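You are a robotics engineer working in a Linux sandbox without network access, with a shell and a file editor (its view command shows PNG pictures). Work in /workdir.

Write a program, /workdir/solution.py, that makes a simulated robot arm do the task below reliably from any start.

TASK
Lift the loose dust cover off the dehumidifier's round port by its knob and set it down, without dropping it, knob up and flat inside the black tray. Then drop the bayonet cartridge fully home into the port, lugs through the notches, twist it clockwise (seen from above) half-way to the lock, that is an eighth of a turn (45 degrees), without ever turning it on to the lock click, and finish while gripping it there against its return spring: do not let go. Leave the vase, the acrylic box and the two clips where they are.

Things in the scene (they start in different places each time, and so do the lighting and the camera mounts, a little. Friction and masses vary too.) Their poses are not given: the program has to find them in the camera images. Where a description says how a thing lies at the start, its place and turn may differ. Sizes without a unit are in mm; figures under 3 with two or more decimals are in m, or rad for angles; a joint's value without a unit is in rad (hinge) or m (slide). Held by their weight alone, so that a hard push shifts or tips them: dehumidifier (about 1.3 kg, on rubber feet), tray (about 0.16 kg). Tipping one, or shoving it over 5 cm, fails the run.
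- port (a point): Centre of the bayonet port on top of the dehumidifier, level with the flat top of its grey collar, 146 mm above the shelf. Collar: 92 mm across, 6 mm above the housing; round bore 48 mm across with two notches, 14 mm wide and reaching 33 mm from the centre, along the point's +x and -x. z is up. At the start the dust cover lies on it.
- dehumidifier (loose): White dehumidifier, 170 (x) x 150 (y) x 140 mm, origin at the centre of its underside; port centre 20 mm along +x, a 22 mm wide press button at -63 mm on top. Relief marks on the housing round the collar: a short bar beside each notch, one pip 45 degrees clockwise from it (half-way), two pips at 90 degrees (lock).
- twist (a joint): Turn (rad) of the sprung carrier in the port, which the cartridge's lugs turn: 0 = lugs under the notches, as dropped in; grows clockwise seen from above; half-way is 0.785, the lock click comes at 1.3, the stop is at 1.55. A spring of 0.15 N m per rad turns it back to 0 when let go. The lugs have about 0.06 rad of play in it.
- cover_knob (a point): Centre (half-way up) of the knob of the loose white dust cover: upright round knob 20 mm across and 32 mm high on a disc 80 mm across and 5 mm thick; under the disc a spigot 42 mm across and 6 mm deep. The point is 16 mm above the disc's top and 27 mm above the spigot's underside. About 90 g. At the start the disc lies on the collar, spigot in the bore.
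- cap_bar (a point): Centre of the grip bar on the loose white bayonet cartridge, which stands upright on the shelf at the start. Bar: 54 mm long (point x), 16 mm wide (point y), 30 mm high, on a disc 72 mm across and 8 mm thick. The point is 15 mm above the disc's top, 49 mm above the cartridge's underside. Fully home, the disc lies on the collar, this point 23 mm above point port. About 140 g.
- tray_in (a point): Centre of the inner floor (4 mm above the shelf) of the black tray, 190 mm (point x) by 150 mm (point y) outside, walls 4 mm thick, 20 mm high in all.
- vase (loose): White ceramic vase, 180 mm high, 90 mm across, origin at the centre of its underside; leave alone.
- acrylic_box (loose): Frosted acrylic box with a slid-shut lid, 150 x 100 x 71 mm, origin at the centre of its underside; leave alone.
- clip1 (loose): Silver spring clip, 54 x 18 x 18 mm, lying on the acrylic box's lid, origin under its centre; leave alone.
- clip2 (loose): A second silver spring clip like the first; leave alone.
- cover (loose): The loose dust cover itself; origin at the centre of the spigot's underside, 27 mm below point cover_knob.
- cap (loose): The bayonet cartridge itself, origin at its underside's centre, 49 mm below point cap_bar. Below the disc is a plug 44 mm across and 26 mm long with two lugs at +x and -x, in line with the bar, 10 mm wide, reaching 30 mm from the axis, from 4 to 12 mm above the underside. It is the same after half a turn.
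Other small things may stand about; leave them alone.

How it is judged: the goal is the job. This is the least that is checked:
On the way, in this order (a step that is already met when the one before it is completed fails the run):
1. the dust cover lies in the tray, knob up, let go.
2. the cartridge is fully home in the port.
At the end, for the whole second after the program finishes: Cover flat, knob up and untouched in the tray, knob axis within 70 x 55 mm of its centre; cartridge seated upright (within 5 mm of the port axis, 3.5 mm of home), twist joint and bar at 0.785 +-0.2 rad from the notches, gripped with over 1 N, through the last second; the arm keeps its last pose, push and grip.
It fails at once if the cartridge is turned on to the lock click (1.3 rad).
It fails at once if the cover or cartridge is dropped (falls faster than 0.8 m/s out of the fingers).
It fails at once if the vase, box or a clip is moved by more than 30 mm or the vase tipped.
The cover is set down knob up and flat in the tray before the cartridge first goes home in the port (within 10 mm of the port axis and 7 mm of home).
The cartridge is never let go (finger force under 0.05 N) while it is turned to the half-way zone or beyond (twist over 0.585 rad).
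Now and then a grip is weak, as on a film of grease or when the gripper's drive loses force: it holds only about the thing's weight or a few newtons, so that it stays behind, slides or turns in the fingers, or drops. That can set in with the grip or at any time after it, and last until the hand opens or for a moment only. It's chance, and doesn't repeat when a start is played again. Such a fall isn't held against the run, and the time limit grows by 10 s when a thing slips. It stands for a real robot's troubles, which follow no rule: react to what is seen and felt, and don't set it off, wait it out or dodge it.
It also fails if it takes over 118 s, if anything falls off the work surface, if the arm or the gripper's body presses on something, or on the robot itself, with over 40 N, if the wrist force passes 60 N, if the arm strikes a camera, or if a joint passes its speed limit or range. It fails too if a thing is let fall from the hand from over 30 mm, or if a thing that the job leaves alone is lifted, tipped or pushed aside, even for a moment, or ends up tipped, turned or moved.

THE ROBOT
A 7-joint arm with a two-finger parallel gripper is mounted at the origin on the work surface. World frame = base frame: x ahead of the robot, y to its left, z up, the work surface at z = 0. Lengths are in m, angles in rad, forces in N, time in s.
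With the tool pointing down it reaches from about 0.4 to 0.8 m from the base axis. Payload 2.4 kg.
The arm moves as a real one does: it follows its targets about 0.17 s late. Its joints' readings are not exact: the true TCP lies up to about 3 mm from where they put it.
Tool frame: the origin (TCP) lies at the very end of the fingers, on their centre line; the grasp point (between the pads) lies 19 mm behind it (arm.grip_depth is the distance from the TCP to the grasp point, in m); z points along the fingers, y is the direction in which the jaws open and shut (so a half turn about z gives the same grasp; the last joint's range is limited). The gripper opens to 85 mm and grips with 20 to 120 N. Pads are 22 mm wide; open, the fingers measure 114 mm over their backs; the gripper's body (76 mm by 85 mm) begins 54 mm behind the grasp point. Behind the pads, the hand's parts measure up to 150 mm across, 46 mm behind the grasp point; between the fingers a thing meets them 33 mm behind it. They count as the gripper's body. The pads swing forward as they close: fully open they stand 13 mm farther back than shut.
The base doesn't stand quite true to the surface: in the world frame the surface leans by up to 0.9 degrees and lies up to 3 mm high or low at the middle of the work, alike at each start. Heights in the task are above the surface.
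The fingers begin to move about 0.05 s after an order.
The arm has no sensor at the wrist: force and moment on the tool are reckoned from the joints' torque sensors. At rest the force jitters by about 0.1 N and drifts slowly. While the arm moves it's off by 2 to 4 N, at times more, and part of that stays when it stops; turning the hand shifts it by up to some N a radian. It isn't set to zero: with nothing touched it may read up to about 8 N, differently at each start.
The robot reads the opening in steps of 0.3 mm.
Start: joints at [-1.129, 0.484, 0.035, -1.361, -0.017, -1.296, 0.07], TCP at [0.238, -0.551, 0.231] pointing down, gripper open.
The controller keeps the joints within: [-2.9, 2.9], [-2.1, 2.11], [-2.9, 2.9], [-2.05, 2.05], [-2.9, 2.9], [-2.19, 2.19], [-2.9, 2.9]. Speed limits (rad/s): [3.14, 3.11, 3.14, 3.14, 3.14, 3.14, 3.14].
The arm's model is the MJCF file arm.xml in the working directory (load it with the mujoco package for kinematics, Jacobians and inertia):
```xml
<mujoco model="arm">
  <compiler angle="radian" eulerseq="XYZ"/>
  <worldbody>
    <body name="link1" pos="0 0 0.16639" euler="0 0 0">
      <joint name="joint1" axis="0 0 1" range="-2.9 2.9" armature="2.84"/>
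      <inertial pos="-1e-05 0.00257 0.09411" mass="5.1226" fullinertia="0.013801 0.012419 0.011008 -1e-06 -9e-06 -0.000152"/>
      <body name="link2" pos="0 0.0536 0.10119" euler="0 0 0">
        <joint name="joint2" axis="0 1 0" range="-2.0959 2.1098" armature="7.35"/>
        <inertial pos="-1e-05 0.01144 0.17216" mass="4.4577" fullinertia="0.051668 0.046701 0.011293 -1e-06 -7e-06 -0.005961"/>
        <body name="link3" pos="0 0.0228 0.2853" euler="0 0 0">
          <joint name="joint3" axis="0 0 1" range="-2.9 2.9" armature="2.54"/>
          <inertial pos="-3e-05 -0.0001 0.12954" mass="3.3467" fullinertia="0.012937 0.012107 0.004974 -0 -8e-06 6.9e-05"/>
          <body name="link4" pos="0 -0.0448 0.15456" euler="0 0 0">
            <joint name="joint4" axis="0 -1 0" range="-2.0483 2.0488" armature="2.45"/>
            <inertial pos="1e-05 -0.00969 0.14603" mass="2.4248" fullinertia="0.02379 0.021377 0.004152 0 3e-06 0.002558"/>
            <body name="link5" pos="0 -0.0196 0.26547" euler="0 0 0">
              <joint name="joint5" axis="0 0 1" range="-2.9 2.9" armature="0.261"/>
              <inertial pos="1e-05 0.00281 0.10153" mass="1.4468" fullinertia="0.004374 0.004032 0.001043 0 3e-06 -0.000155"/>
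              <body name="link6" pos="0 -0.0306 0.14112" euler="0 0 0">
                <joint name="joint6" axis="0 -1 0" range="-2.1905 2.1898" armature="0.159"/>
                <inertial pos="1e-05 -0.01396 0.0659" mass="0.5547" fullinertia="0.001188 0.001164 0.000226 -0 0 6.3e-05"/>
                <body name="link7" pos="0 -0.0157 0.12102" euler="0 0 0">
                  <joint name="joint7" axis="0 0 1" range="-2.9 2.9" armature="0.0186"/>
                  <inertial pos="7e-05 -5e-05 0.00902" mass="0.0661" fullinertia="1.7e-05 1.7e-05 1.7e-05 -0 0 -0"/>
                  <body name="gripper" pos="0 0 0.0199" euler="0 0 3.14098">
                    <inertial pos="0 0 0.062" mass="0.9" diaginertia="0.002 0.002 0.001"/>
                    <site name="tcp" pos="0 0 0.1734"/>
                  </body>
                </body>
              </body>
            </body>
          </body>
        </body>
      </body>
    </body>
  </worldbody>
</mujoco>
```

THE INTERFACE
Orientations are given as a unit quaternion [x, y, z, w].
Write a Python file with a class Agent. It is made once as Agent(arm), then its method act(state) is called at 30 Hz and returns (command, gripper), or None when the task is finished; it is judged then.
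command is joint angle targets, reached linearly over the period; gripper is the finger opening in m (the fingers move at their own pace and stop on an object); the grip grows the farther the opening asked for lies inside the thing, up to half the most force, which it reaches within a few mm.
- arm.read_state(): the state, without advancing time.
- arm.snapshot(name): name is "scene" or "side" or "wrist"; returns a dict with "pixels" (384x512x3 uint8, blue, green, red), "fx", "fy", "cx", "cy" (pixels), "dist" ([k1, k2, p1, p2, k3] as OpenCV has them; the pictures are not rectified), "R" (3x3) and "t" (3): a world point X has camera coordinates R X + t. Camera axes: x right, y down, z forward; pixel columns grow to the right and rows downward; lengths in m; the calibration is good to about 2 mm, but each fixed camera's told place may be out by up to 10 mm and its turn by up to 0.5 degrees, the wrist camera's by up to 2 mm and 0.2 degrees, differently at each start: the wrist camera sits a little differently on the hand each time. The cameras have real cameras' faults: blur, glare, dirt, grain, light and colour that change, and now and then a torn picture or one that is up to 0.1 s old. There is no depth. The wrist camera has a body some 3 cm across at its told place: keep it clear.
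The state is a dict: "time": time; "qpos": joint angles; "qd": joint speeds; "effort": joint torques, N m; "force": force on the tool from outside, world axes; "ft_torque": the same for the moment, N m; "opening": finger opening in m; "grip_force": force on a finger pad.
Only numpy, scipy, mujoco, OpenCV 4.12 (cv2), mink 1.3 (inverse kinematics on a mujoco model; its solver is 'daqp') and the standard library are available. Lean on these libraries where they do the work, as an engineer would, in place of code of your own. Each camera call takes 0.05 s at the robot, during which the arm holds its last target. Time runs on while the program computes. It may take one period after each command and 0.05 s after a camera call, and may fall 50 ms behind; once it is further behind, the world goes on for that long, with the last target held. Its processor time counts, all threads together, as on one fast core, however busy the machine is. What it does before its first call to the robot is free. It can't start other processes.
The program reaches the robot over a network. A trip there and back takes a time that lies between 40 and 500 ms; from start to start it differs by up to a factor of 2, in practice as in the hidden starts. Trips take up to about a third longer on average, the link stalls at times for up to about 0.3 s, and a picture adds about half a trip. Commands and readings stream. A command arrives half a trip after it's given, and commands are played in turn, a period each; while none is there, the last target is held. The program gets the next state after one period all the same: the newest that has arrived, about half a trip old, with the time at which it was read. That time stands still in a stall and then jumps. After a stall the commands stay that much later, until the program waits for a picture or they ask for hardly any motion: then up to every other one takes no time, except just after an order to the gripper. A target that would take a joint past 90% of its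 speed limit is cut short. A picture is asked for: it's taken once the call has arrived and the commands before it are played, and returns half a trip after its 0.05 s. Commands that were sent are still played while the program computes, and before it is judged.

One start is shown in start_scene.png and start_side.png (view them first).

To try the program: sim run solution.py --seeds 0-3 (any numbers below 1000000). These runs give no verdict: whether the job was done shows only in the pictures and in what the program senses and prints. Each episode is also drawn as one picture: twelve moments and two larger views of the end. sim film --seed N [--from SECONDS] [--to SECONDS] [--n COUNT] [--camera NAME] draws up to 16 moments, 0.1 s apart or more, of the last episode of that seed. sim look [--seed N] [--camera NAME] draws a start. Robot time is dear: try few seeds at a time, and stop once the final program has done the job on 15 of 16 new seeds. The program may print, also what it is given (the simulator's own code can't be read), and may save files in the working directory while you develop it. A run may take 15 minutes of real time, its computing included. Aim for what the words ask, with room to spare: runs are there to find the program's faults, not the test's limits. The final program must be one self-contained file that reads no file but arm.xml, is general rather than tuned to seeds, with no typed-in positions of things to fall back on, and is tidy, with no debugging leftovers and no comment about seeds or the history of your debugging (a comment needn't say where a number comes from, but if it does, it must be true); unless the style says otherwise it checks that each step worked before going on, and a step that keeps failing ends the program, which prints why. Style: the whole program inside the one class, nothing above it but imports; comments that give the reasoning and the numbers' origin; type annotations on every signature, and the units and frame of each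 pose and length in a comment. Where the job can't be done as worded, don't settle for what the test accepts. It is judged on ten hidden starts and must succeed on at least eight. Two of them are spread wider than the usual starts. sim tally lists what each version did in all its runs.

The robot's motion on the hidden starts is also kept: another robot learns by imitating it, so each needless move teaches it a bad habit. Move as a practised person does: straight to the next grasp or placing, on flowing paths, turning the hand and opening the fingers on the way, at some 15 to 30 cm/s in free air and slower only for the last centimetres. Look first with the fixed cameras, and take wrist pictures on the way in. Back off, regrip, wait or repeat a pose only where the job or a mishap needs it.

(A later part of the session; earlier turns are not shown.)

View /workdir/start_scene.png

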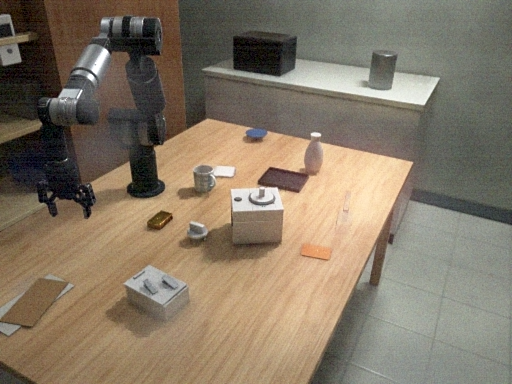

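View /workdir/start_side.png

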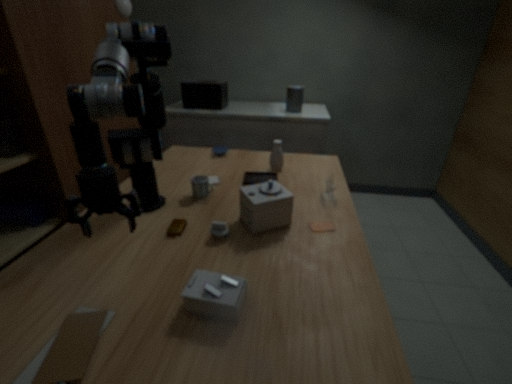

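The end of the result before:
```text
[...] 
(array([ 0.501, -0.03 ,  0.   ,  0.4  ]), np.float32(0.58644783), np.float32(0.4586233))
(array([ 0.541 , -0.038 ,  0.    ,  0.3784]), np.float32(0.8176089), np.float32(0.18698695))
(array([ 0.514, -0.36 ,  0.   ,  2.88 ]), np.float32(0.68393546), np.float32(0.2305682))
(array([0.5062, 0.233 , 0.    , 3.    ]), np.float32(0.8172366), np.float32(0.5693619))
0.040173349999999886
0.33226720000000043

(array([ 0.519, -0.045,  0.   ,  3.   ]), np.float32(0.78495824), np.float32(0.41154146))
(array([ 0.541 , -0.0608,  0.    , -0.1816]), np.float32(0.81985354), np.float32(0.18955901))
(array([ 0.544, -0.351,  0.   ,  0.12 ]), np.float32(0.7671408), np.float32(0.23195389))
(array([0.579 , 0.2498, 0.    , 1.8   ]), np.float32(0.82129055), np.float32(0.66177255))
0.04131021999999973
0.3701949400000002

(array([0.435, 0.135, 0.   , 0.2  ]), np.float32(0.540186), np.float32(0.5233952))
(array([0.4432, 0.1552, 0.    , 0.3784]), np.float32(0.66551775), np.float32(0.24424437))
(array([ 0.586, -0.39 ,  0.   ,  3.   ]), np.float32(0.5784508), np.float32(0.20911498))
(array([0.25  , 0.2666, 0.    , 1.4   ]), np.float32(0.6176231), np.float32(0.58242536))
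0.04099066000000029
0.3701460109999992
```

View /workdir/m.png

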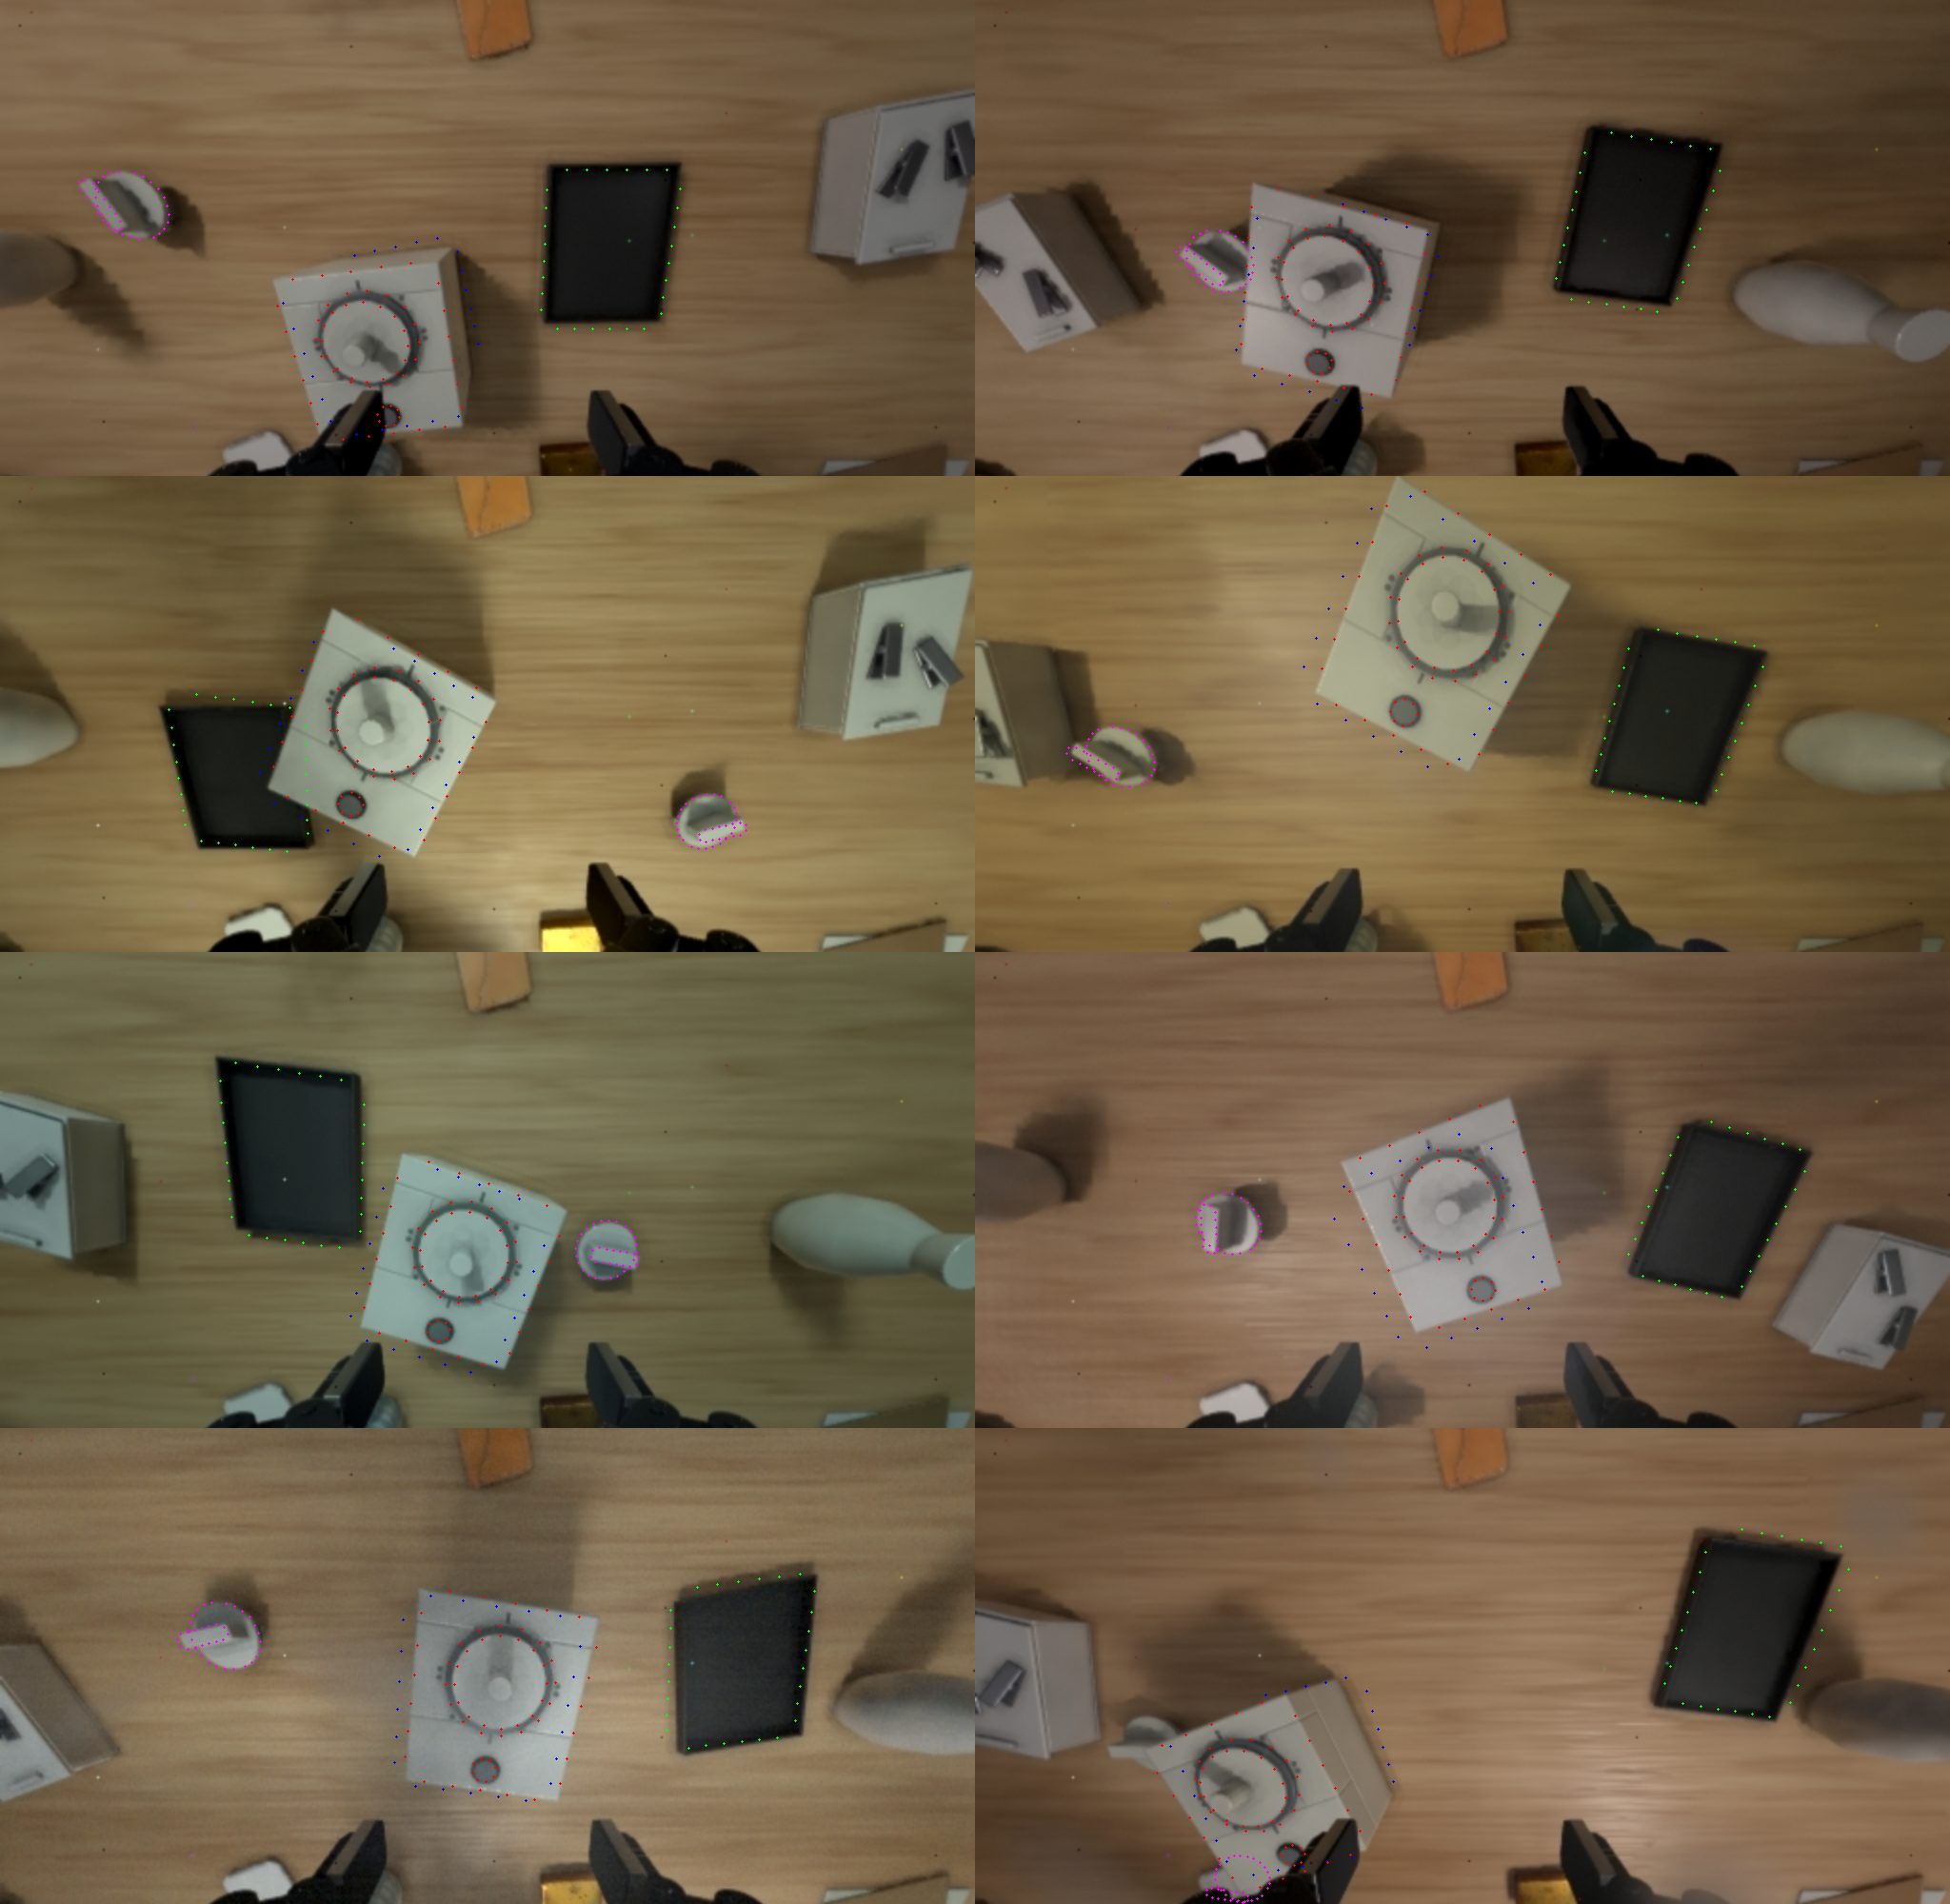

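```bash
cd /workdir; cat > solution.py <<'E'
from collections.abc import Callable, Generator
from types import SimpleNamespace
from typing import Any

import cv2
import mink
import mujoco
import numpy as np
from scipy.ndimage import uniform_filter1d
from scipy.optimize import least_squares


class Agent:
    Steps = Generator[tuple[np.ndarray, float], None, Any]

    class Failure(Exception):
        pass

    DT = 1 / 30
    FAST = 0.28
    NEAR = 0.07
    ACCEL = 0.6
    YAW_ARM = 0.18

    def __init__(self, arm: Any) -> None:
        cv2.setNumThreads(1)
        self.arm = arm
        self.model = mujoco.MjModel.from_xml_path("arm.xml")
        self.data = mujoco.MjData(self.model)
        self.config = mink.Configuration(self.model)
        self.reach = mink.FrameTask("tcp", "site", 1.0, 1.0)
        self.elbow = mink.PostureTask(self.model, np.array([0, 0, 0.01, 0, 0, 0, 0]))
        self.elbow.set_target(np.zeros(7))
        self.limits = [mink.ConfigurationLimit(self.model)]
        ring, rect = self.ring, self.rect
        collar = ring(0.046, 32, 0.146, 0.140, -1, 0)
        lid = ring(0.040, 24, 0.151, 0.146, 1, 0)
        top = rect(0.17, 0.15, 0.015, 0.14, 0.14, 1, 1, -0.02)
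        button = ring(0.011, 8, 0.143, 0.140, -1, 0, -0.083)
        self.housing_far = np.vstack([rect(0.17, 0.15, 0.03, 0.14, 0, 0, 1, -0.02), collar[::4], lid[::3]])
        self.housing = np.vstack([top, collar, button])
        self.collar = np.vstack([collar[::2], lid[::2]])
        self.cover = ring(0.040, 32, 0.011, 0.006, 1, 0)
        self.tray = rect(0.19, 0.15, 0.02, 0.02, 0, -1, 1)
        self.disc = ring(0.036, 32, 0.034, 0.026, 1, 1)
        self.cap = np.vstack([self.disc, rect(0.054, 0.016, 0.006, 0.064, 0.064, 0, 0)])
        self.state = {}
        self.goal = np.zeros(4)
        self.jaws = 0.085
        self.job = self.run()

    def act(self, state: dict) -> tuple[np.ndarray, float] | None:
        self.state = state
        try:
            return next(self.job, None)
        except self.Failure as why:
            print(f"Giving up: {why}")
            return None

    def run(self) -> Steps:
        self.config.update(self.state["qpos"])
        self.goal = self.hand()
        fixed = [self.picture("scene"), self.picture("side")]
        found = [self.search([v], self.ring(0.095, 24, 0.14, 0, 0, 1), 0.025, self.housing_far, 0.005, (0.55, 0, 0.3, 0.45), 0.012, np.arange(-np.pi, np.pi, 0.2), 4) for v in fixed]
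        print(found)
        port = max(found, key=lambda f: f[1])[0]
        self.jaws = 0.05
        look = np.array([port[0] - 0.06, port[1], 0.30, 0])
        yield from self.travel([(look, self.FAST, 0)])
        view = yield from self.look()
        port, s = self.search([view], self.collar, 0.003, self.housing, 0.003, (*port[:2], 0.06, 0.06), 0.003, np.arange(-np.pi, np.pi, 0.08), 1)
        port, q = self.fit([view], self.housing, port); print('port', port, s, q)
        cover, q = self.fit([view], self.cover, port + [0, 0, 0.14, 0], (0.01, 0.01, 0.0001, 0.01)); print('cover', cover, q)
        area = (0.55, 0, 0.3, 0.6)
        tray, s = self.search([view], self.ring(0.09, 24, 0.02, 0, -1, 1), 0.025, self.tray, 0.008, area, 0.015, np.arange(0, np.pi, 0.12), 3)
        tray, q = self.fit([view], self.tray, tray); print('tray', tray, s, q)
        cap, s = self.search([view], self.disc[::2], 0.008, self.cap, 0.004, area, 0.007, np.arange(0, np.pi, 0.2), 8)
        cap, q = self.fit([view], self.cap, cap); print('cap', cap, s, q)
        g = np.array([*cover[:2], cover[2] + 0.011 + 0.007, 0])
        yield from self.travel([(g + self.up(0.05), self.FAST, 0.03), (g + self.up(0.02), self.FAST, 0), (g, self.NEAR, 0)])
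        yield from self.hold(0.15)
        self.jaws = 0.010
        yield from self.hold(0.8)
        self.picture("wrist")
        t = np.array([*tray[:2], tray[2] + 0.004 + 0.018, 0])
        yield from self.travel([(g + self.up(0.04), 0.15, 0.025), (np.array([*t[:2], g[2] + 0.04, 0]), self.FAST, 0.08), (t + self.up(0.03), self.FAST, 0), (t + self.up(0.01), self.NEAR, 0)])
        yield from self.touch(t - self.up(0.012), 0.01)
        yield from self.hold(0.5)
        self.jaws = 0.042
        yield from self.hold(0.5)
        self.picture("wrist")
        yaw = self.wrap(cap[3] - np.arctan2(cap[1], cap[0])) + np.arctan2(cap[1], cap[0])
        yield from self.travel([(np.array([*t[:2], 0.21, 0]), self.FAST, 0.06), (np.array([*cap[:2], 0.21, yaw]), self.FAST, 0.04), (np.array([*cap[:2], 0.16, yaw]), self.FAST, 0)])
        v2 = yield from self.look()
        print('cap single', self.fit([v2], self.cap, cap))
        cap, q = self.fit([view, v2], self.cap, cap); print('cap', cap, q)
        yaw += self.wrap(cap[3] - yaw)
        g = np.array([*cap[:2], cap[2] + 0.034 + 0.007, yaw])
        yield from self.travel([(g + self.up(0.06), self.FAST, 0.03), (g + self.up(0.02), self.FAST, 0), (g, self.NEAR, 0)])
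        yield from self.hold(0.15)
        self.jaws = 0.006
        yield from self.hold(0.8)
        self.picture("wrist")
        home = np.array([*port[:2], port[2] + 0.146 + 0.008 + 0.007, self.wrap(port[3])])
        yield from self.travel([(np.array([*g[:2], 0.225, yaw]), self.FAST, 0.04), (np.array([*home[:2], 0.225, home[3]]), self.FAST, 0.02), (home + self.up(0.046), self.FAST, 0)])
        v3 = yield from self.look()
        port, q = self.fit([v3], self.housing, port); print('port', port, q)
        home = np.array([*port[:2], port[2] + 0.146 + 0.008 + 0.007, self.wrap(port[3])])
        yield from self.travel([(home + self.up(0.03), self.NEAR, 0)])
        z = yield from self.touch(home - self.up(0.006), 0.01)
        print('home', home, self.goal)
        yield from self.hold(0.5)
        self.picture("wrist")
        if self.goal[2] < home[2] + 0.005:
            yield from self.travel([(self.goal - [0, 0, 0, 0.81], 0.1, 0)])
            yield from self.hold(1)
            self.picture("wrist")

    @staticmethod
    def up(height: float) -> np.ndarray:
        return np.array([0, 0, height, 0])

    @staticmethod
    def wrap(angle: float) -> float:
        return (angle + np.pi / 2) % np.pi - np.pi / 2

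    def hand(self) -> np.ndarray:
        self.data.qpos[:] = self.state["qpos"]
        mujoco.mj_kinematics(self.model, self.data)
        tcp = self.data.site("tcp")
        return np.array([*tcp.xpos, np.arctan2(tcp.xmat[3], tcp.xmat[0])])

    def command(self, pose: np.ndarray) -> tuple[np.ndarray, float]:
        self.goal = pose.copy()
        turn = mink.SO3.from_rpy_radians(np.pi, 0, pose[3])
        self.reach.set_target(mink.SE3.from_rotation_and_translation(turn, pose[:3]))
        for _ in range(2):
            step = mink.solve_ik(self.config, [self.reach, self.elbow], 1.0, "daqp", 1e-4, limits=self.limits)
            self.config.integrate_inplace(step, 1.0)
        return self.config.q, self.jaws

    def hold(self, seconds: float) -> Steps:
        for _ in range(round(seconds / self.DT)):
            yield self.config.q, self.jaws

    def travel(self, legs: list[tuple[np.ndarray, float, float]], stop: Callable[[], bool] | None = None) -> Steps:
        scale = np.array([1, 1, 1, self.YAW_ARM])
        corners = [self.goal * scale] + [leg[0] * scale for leg in legs]
        points, limit = [corners[0][None]], [0.0]
        u = np.linspace(0, 1, 41)[1:, None]
        for i, (_, speed, blend) in enumerate(legs, 1):
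            here, corner = points[-1][-1], corners[i]
            after = corners[min(i + 1, len(legs))]
            enter, leave = (corner + (p - corner) * min(share, blend / (np.linalg.norm(p - corner) + 1e-9)) for p, share in ((here, 0.95), (after, 0.8)))
            points.append(here + (enter - here) * u)
            limit += [speed] * len(u)
            if blend:
                points.append((1 - u) ** 2 * enter + 2 * u * (1 - u) * corner + u**2 * leave)
                limit += [speed] * len(u)
        points, speed = np.vstack(points), np.array(limit)
        delta = np.diff(points, axis=0)
        length = np.linalg.norm(delta, axis=1) + 1e-9
        bend = np.linalg.norm(np.diff(delta / length[:, None], axis=0), axis=1) / (length[1:] + length[:-1]) * 2
        speed[1:-1] = np.minimum(speed[1:-1], np.sqrt(2 * self.ACCEL / (bend + 1e-6)))
        speed[-1] = 0
        for i in range(len(length)):
            speed[i + 1] = min(speed[i + 1], np.sqrt(speed[i] ** 2 + 2 * self.ACCEL * length[i]))
        for i in reversed(range(len(length))):
            speed[i] = min(speed[i], np.sqrt(speed[i + 1] ** 2 + 2 * self.ACCEL * length[i]))
        times = np.r_[0, np.cumsum(2 * length / (speed[1:] + speed[:-1]))]
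        ticks = np.arange(-self.DT, times[-1] + 3 * self.DT, self.DT)
        path = np.column_stack([np.interp(ticks, times, axis) for axis in points.T])
        for pose in uniform_filter1d(path, 3, axis=0, mode="nearest")[1:] / scale:
            yield self.command(pose)
            if stop and stop():
                return False
        return True

    def touch(self, target: np.ndarray, speed: float) -> Steps:
        yield from self.hold(0.4)
        zero = self.state["force"][2]
        free = yield from self.travel([(target, speed, 0)], lambda: self.state["force"][2] - zero > 6)
        if not free:
            p = self.goal.copy(); p[2] = self.hand()[2]
            yield self.command(p)
        return not free

    def look(self) -> Steps:
        yield from self.hold(0.2)
        return self.picture("wrist")

    def picture(self, camera: str) -> SimpleNamespace:
        return self.prepare(self.arm.snapshot(camera))

    def prepare(self, shot: dict) -> SimpleNamespace:
        lens = np.array([[shot["fx"], 0, shot["cx"]], [0, shot["fy"], shot["cy"]], [0, 0, 1]])
        image = cv2.undistort(shot["pixels"], lens, np.array(shot["dist"], float))
        image = cv2.GaussianBlur(image.astype(np.float32), (0, 0), 0.7)
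        log = np.log(image + 6)
        tone = np.dstack([log.mean(axis=2), log[..., 0] - log[..., 2]])
        rot, shift = np.array(shot["R"]), np.array(shot["t"])
        return SimpleNamespace(image=image, tone=tone, matrix=lens @ np.c_[rot, shift], eye=-rot.T @ shift)

    @staticmethod
    def ring(radius: float, count: int, far: float, near: float, light: int, grey: int, x: float = 0.0) -> np.ndarray:
        angle = (np.arange(count) + 0.5) * 2 * np.pi / count
        normal = np.c_[np.cos(angle), np.sin(angle)]
        return np.c_[normal * radius + [x, 0], normal, np.tile([far, near, light, grey], (count, 1))]

    @staticmethod
    def rect(size_x: float, size_y: float, pitch: float, far: float, near: float, light: int, grey: int, x: float = 0.0) -> np.ndarray:
        rows = []
        for nx, ny in ((1, 0), (-1, 0), (0, 1), (0, -1)):
            across, along = (size_x, size_y) if nx else (size_y, size_x)
            count = round(along / pitch)
            for s in ((np.arange(count) + 0.5) / count - 0.5) * along * 0.9:
                rows.append([nx * across / 2 - ny * s + x, ny * across / 2 + nx * s, nx, ny, far, near, light, grey])
        return np.array(rows)

    @staticmethod
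    def place(view: SimpleNamespace, outline: np.ndarray, poses: np.ndarray) -> tuple[np.ndarray, np.ndarray, np.ndarray]:
        turn = np.exp(1j * poses[..., 3:])
        xy = (outline[:, 0] + 1j * outline[:, 1]) * turn + poses[..., :1] + 1j * poses[..., 1:2]
        normal = (outline[:, 2] + 1j * outline[:, 3]) * turn
        facing = ((complex(*view.eye[:2]) - xy) * normal.conj()).real > 0
        return xy, normal, np.where(facing, outline[:, 5], outline[:, 4]) + poses[..., 2:3]

    @staticmethod
    def project(view: SimpleNamespace, xy: np.ndarray, z: np.ndarray) -> np.ndarray:
        u, v, w = (a * xy.real + b * xy.imag + c * z + d for a, b, c, d in view.matrix.tolist())
        w = np.maximum(w, 1e-3)
        return u / w + 1j * (v / w)

    @staticmethod
    def sample(image: np.ndarray, pixels: np.ndarray) -> np.ndarray:
        return cv2.remap(image, pixels.real.astype(np.float32), pixels.imag.astype(np.float32), cv2.INTER_LINEAR, borderValue=(np.nan,) * 4)

    def score(self, views: list[SimpleNamespace], outline: np.ndarray, poses: np.ndarray, gap: float) -> np.ndarray:
        outline, poses, total = outline.astype(np.float32), poses.astype(np.float32), 0
        light, grey = outline[:, 6], outline[:, 7]
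        for view in views:
            xy, normal, z = self.place(view, outline, poses)
            inner, outer = (self.sample(view.tone, self.project(view, xy + normal * d, z)) for d in (-gap, gap))
            step = np.tanh((inner - outer) / np.float32([0.2, 0.15]))
            step[np.isnan(step)] = 0
            total += step[..., 0] @ light + step[..., 1] @ grey + np.abs(step[..., 0]) @ ((light == 0) & (grey == 0))
        return total / len(views) / np.maximum(abs(light) + abs(grey), 1).sum()

    @staticmethod
    def grid(*axes: Any) -> np.ndarray:
        return np.stack(np.meshgrid(*axes, indexing="ij"), -1).reshape(-1, 4)

    def search(self, views, blob, blob_gap, outline, gap, area, pitch, yaws, tries):
        x, y, half_x, half_y = area
        spots = self.grid(x + np.arange(-half_x, half_x, pitch), y + np.arange(-half_y, half_y, pitch), 0, 0)
        rough = self.score(views, blob, spots, blob_gap)
        best = (spots[0], -1.0)
        for _ in range(tries):
            spot = spots[rough.argmax()]
            rough[np.hypot(*(spots - spot)[:, :2].T) < 2.5 * pitch] = -1
            around = np.arange(-2, 3) * 0.6 * pitch
            poses = spot + self.grid(around, around, 0, yaws)
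            scores = self.score(views, outline, poses, gap)
            if scores.max() > best[1]:
                best = poses[scores.argmax()], float(scores.max())
        return best

    def fit(self, views, outline, guess, spread=(0.01, 0.01, 0.005, 0.2)):
        pose = guess.copy()
        for reach in (5.0, 3.0, 2.0):
            offsets = np.arange(-reach - 1, reach + 1.1, 0.5)
            matches = []
            for view in views:
                xy, normal, z = self.place(view, outline, pose)
                pixel = self.project(view, xy, z)
                across = (self.project(view, xy + 1e-3j * normal, z) - pixel) * 1j
                across /= abs(across)
                profile = self.sample(view.image, pixel[:, None] + across[:, None] * offsets)
                slope = np.nan_to_num(profile[:, 2:] - profile[:, :-2])
                strength = np.linalg.norm(slope, axis=2)
                strength[slope.sum(axis=2) * outline[:, 6:7] > 0] = 0
                left, mid, right = strength[:, :-2], strength[:, 1:-1], strength[:, 2:]
                peaks = mid * ((mid >= left) & (mid > right)) / (1 + (offsets[2:-2] / reach) ** 2)
                at = np.arange(len(outline)), peaks.argmax(axis=1)
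                seen = peaks[at] > 3
                shift = offsets[2:-2][at[1]] + 0.25 * (left[at] - right[at]) / np.minimum(left[at] - 2 * mid[at] + right[at], -1e-6)
                matches.append((view, outline[seen], (pixel + across * shift)[seen], across[seen]))

            def misfit(p: np.ndarray) -> np.ndarray:
                errors = [((self.project(v, *self.place(v, o, p)[::2]) - px) * n.conj()).real for v, o, px, n in matches]
                return np.concatenate([*errors, 0.5 * (p - guess) / spread])

            result = least_squares(misfit, pose, x_scale=spread, loss="cauchy", f_scale=reach / 4, max_nfev=12, xtol=1e-4, ftol=1e-4)
            pose = result.x
        return pose, float(np.sum(abs(result.fun[:-4]) < 0.8) / len(outline) / len(views))
E
cat > dbg_tail.py <<'E'

import pickle, time as _t
np.set_printoptions(precision=4,suppress=True,linewidth=160)
_Base=Agent
class Agent(_Base):
    def __init__(s,arm):
        super().__init__(arm); s.log=[]; s.pics=[]; s.fits=[]; s.tag=str(_t.time_ns())[-12:-3]; print('TAG',s.tag)
    def save(s):
        pickle.dump(dict(pics=s.pics,log=s.log,fits=s.fits),open(f'data/r{s.tag}.pkl','wb'))
    def picture(s,c):
        d=s.arm.snapshot(c); d['name']=c; d['goal']=s.goal.copy(); d['t0']=s.state['time']; s.pics.append(d)
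        v=s.prepare(d); v.idx=len(s.pics)-1
        pickle.dump(d,open(f'data/p{s.tag}_{v.idx:02d}.pkl','wb'))
        return v
    def fit(s,views,outline,*a,**k):
        r=super().fit(views,outline,*a,**k); s.fits.append(([v.idx for v in views],outline,r,a)); return r
    def act(s,st):
        r=super().act(st)
        s.log.append(np.r_[st['time'],s.goal,s.hand(),st['force'],st['ft_torque'],s.jaws,st['opening'],st['grip_force']])
        if r is None or len(s.log)%30==0: pickle.dump(dict(log=np.array(s.log),fits=s.fits),open(f'data/r{s.tag}.pkl','wb'))
        return r
E
cat > go.sh <<'E'
cat solution.py dbg_tail.py > dbg.py; sim run dbg.py --seeds $1 | tee -a runs.log
E
cat > show.py <<'E'
import sys,glob,pickle,cv2,numpy as np
from solution import Agent
A=Agent(None)
def load(tag):
    o=pickle.load(open(f'data/r{tag}.pkl','rb')); o['pics']=[pickle.load(open(f,'rb')) for f in sorted(glob.glob(f'data/p{tag}_*'))]; return o
def draw(im,v,ol,pose,col,k):
    xy,n,z=A.place(v,ol,pose)
    for u in A.project(v,xy,z): cv2.circle(im,(int(round((u.real+.5)*k-.5)),int(round((u.imag+.5)*k-.5))),1,col,-1)
def tile(ims,n):
    ims=ims+[ims[0]*0]*(-len(ims)%n); cv2.imwrite('m.png',np.vstack([np.hstack(ims[i:i+n]) for i in range(0,len(ims),n)]))
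if __name__=='__main__':
    ims=[]
    for tag in sys.argv[1:]:
        o=load(tag)
        for i,p in enumerate(o['pics']):
            if p['name']!='wrist': continue
            im=cv2.resize(p['pixels'],None,fx=1.5,fy=1.5,interpolation=cv2.INTER_CUBIC); v=A.prepare(p)
            for idx,ol,r,_ in o['fits']:
                if i==idx[-1]: draw(im,v,ol,r[0],(0,0,255),1.5)
            cv2.putText(im,f"{tag} #{i} t={p['t0']:.1f}",(60,50),0,.6,(0,255,255),1)
            ims.append(im[30:480,50:720])
    tile(ims,3)
E
cat > lg.py <<'E'
import sys,pickle,numpy as np
L=pickle.load(open(f'data/r{sys.argv[1]}.pkl','rb'))['log']; a,b,k=float(sys.argv[2]),float(sys.argv[3]),int(sys.argv[4])
for r in L[(L[:,0]>=a)&(L[:,0]<=b)][::k]:
    print('%5.2f g %6.1f %6.1f %6.1f %5.2f h %6.1f %6.1f %6.1f %5.2f F %5.1f %5.1f %5.1f M %5.2f %5.2f %6.3f j %2.0f %4.1f %4.1f'%tuple(r*[1,1e3,1e3,1e3,1,1e3,1e3,1e3,1,1,1,1,1,1,1,1e3,1e3,1]))
E
sh go.sh 2-3
```

```text
seed 2: ran (28.87 s)
  peaks (forces smoothed over 0.04 s; joint_speed as a share of its limit): {'wrist_N': 56.72, 'joint_speed': 0.18}
  printed:
    TAG 074821110
    [(array([ 0.5836, -0.006 ,  0.    ,  2.6584]), 0.44272086024284363), (array([ 0.634 , -0.03  ,  0.    , -0.5416]), 0.4483616054058075)]
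    port [ 0.6306 -0.0388 -0.0028 -0.486 ] 0.8620709776878357 0.8414634146341463
    cover [ 0.6305 -0.0389  0.1372 -0.486 ] 1.0
    tray [ 0.5342 -0.3092 -0.0055  2.9745] 0.9895496368408203 0.8888888888888888
    cap [ 0.4909  0.3764 -0.0144  0.9119] 0.7656871676445007 0.7142857142857143
    cap single (array([0.4935, 0.3839, 0.0058, 0.9109]), 0.2857142857142857)
    cap [ 0.4898  0.3786 -0.0165  0.9318] 0.48214285714285715
    port [ 0.6299 -0.0376 -0.0039 -0.4873] 0.47560975609756095
    home [ 0.6299 -0.0376  0.1571 -0.4873] [ 0.6299 -0.0376  0.1785 -0.4873]
seed 3: stopped at 23.67 s: the force at the wrist passed 60 N (23.67 s)
  peaks (forces smoothed over 0.04 s; joint_speed as a share of its limit): {'wrist_N': 61.61, 'joint_speed': 0.25}
  printed:
    TAG 074821044
    [(array([ 0.4228,  0.054 ,  0.    , -2.9416]), 0.3288547992706299), (array([ 0.4276,  0.0516,  0.    , -2.9416]), 0.4846167266368866)]
    port [ 0.4621  0.0623 -0.0009  0.1023] 0.8972970843315125 0.8170731707317073
    cover [0.4619 0.0621 0.1391 0.1023] 1.0
    tray [ 0.533  -0.195  -0.0037  0.0134] 0.9913815259933472 0.9722222222222222
    cap [ 0.5864  0.3637 -0.0132  0.4508] 0.8344755172729492 0.7678571428571429
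    cap single (array([ 0.5873,  0.3698, -0.0235,  0.3834]), 0.3392857142857143)
    cap [ 0.5892  0.3702 -0.0208  0.4247] 0.4642857142857143
seed 2 drawn, picture: /workdir/pics/film_12_2.png
seed 3 drawn, picture: /workdir/pics/film_12_3.png
2 run
```

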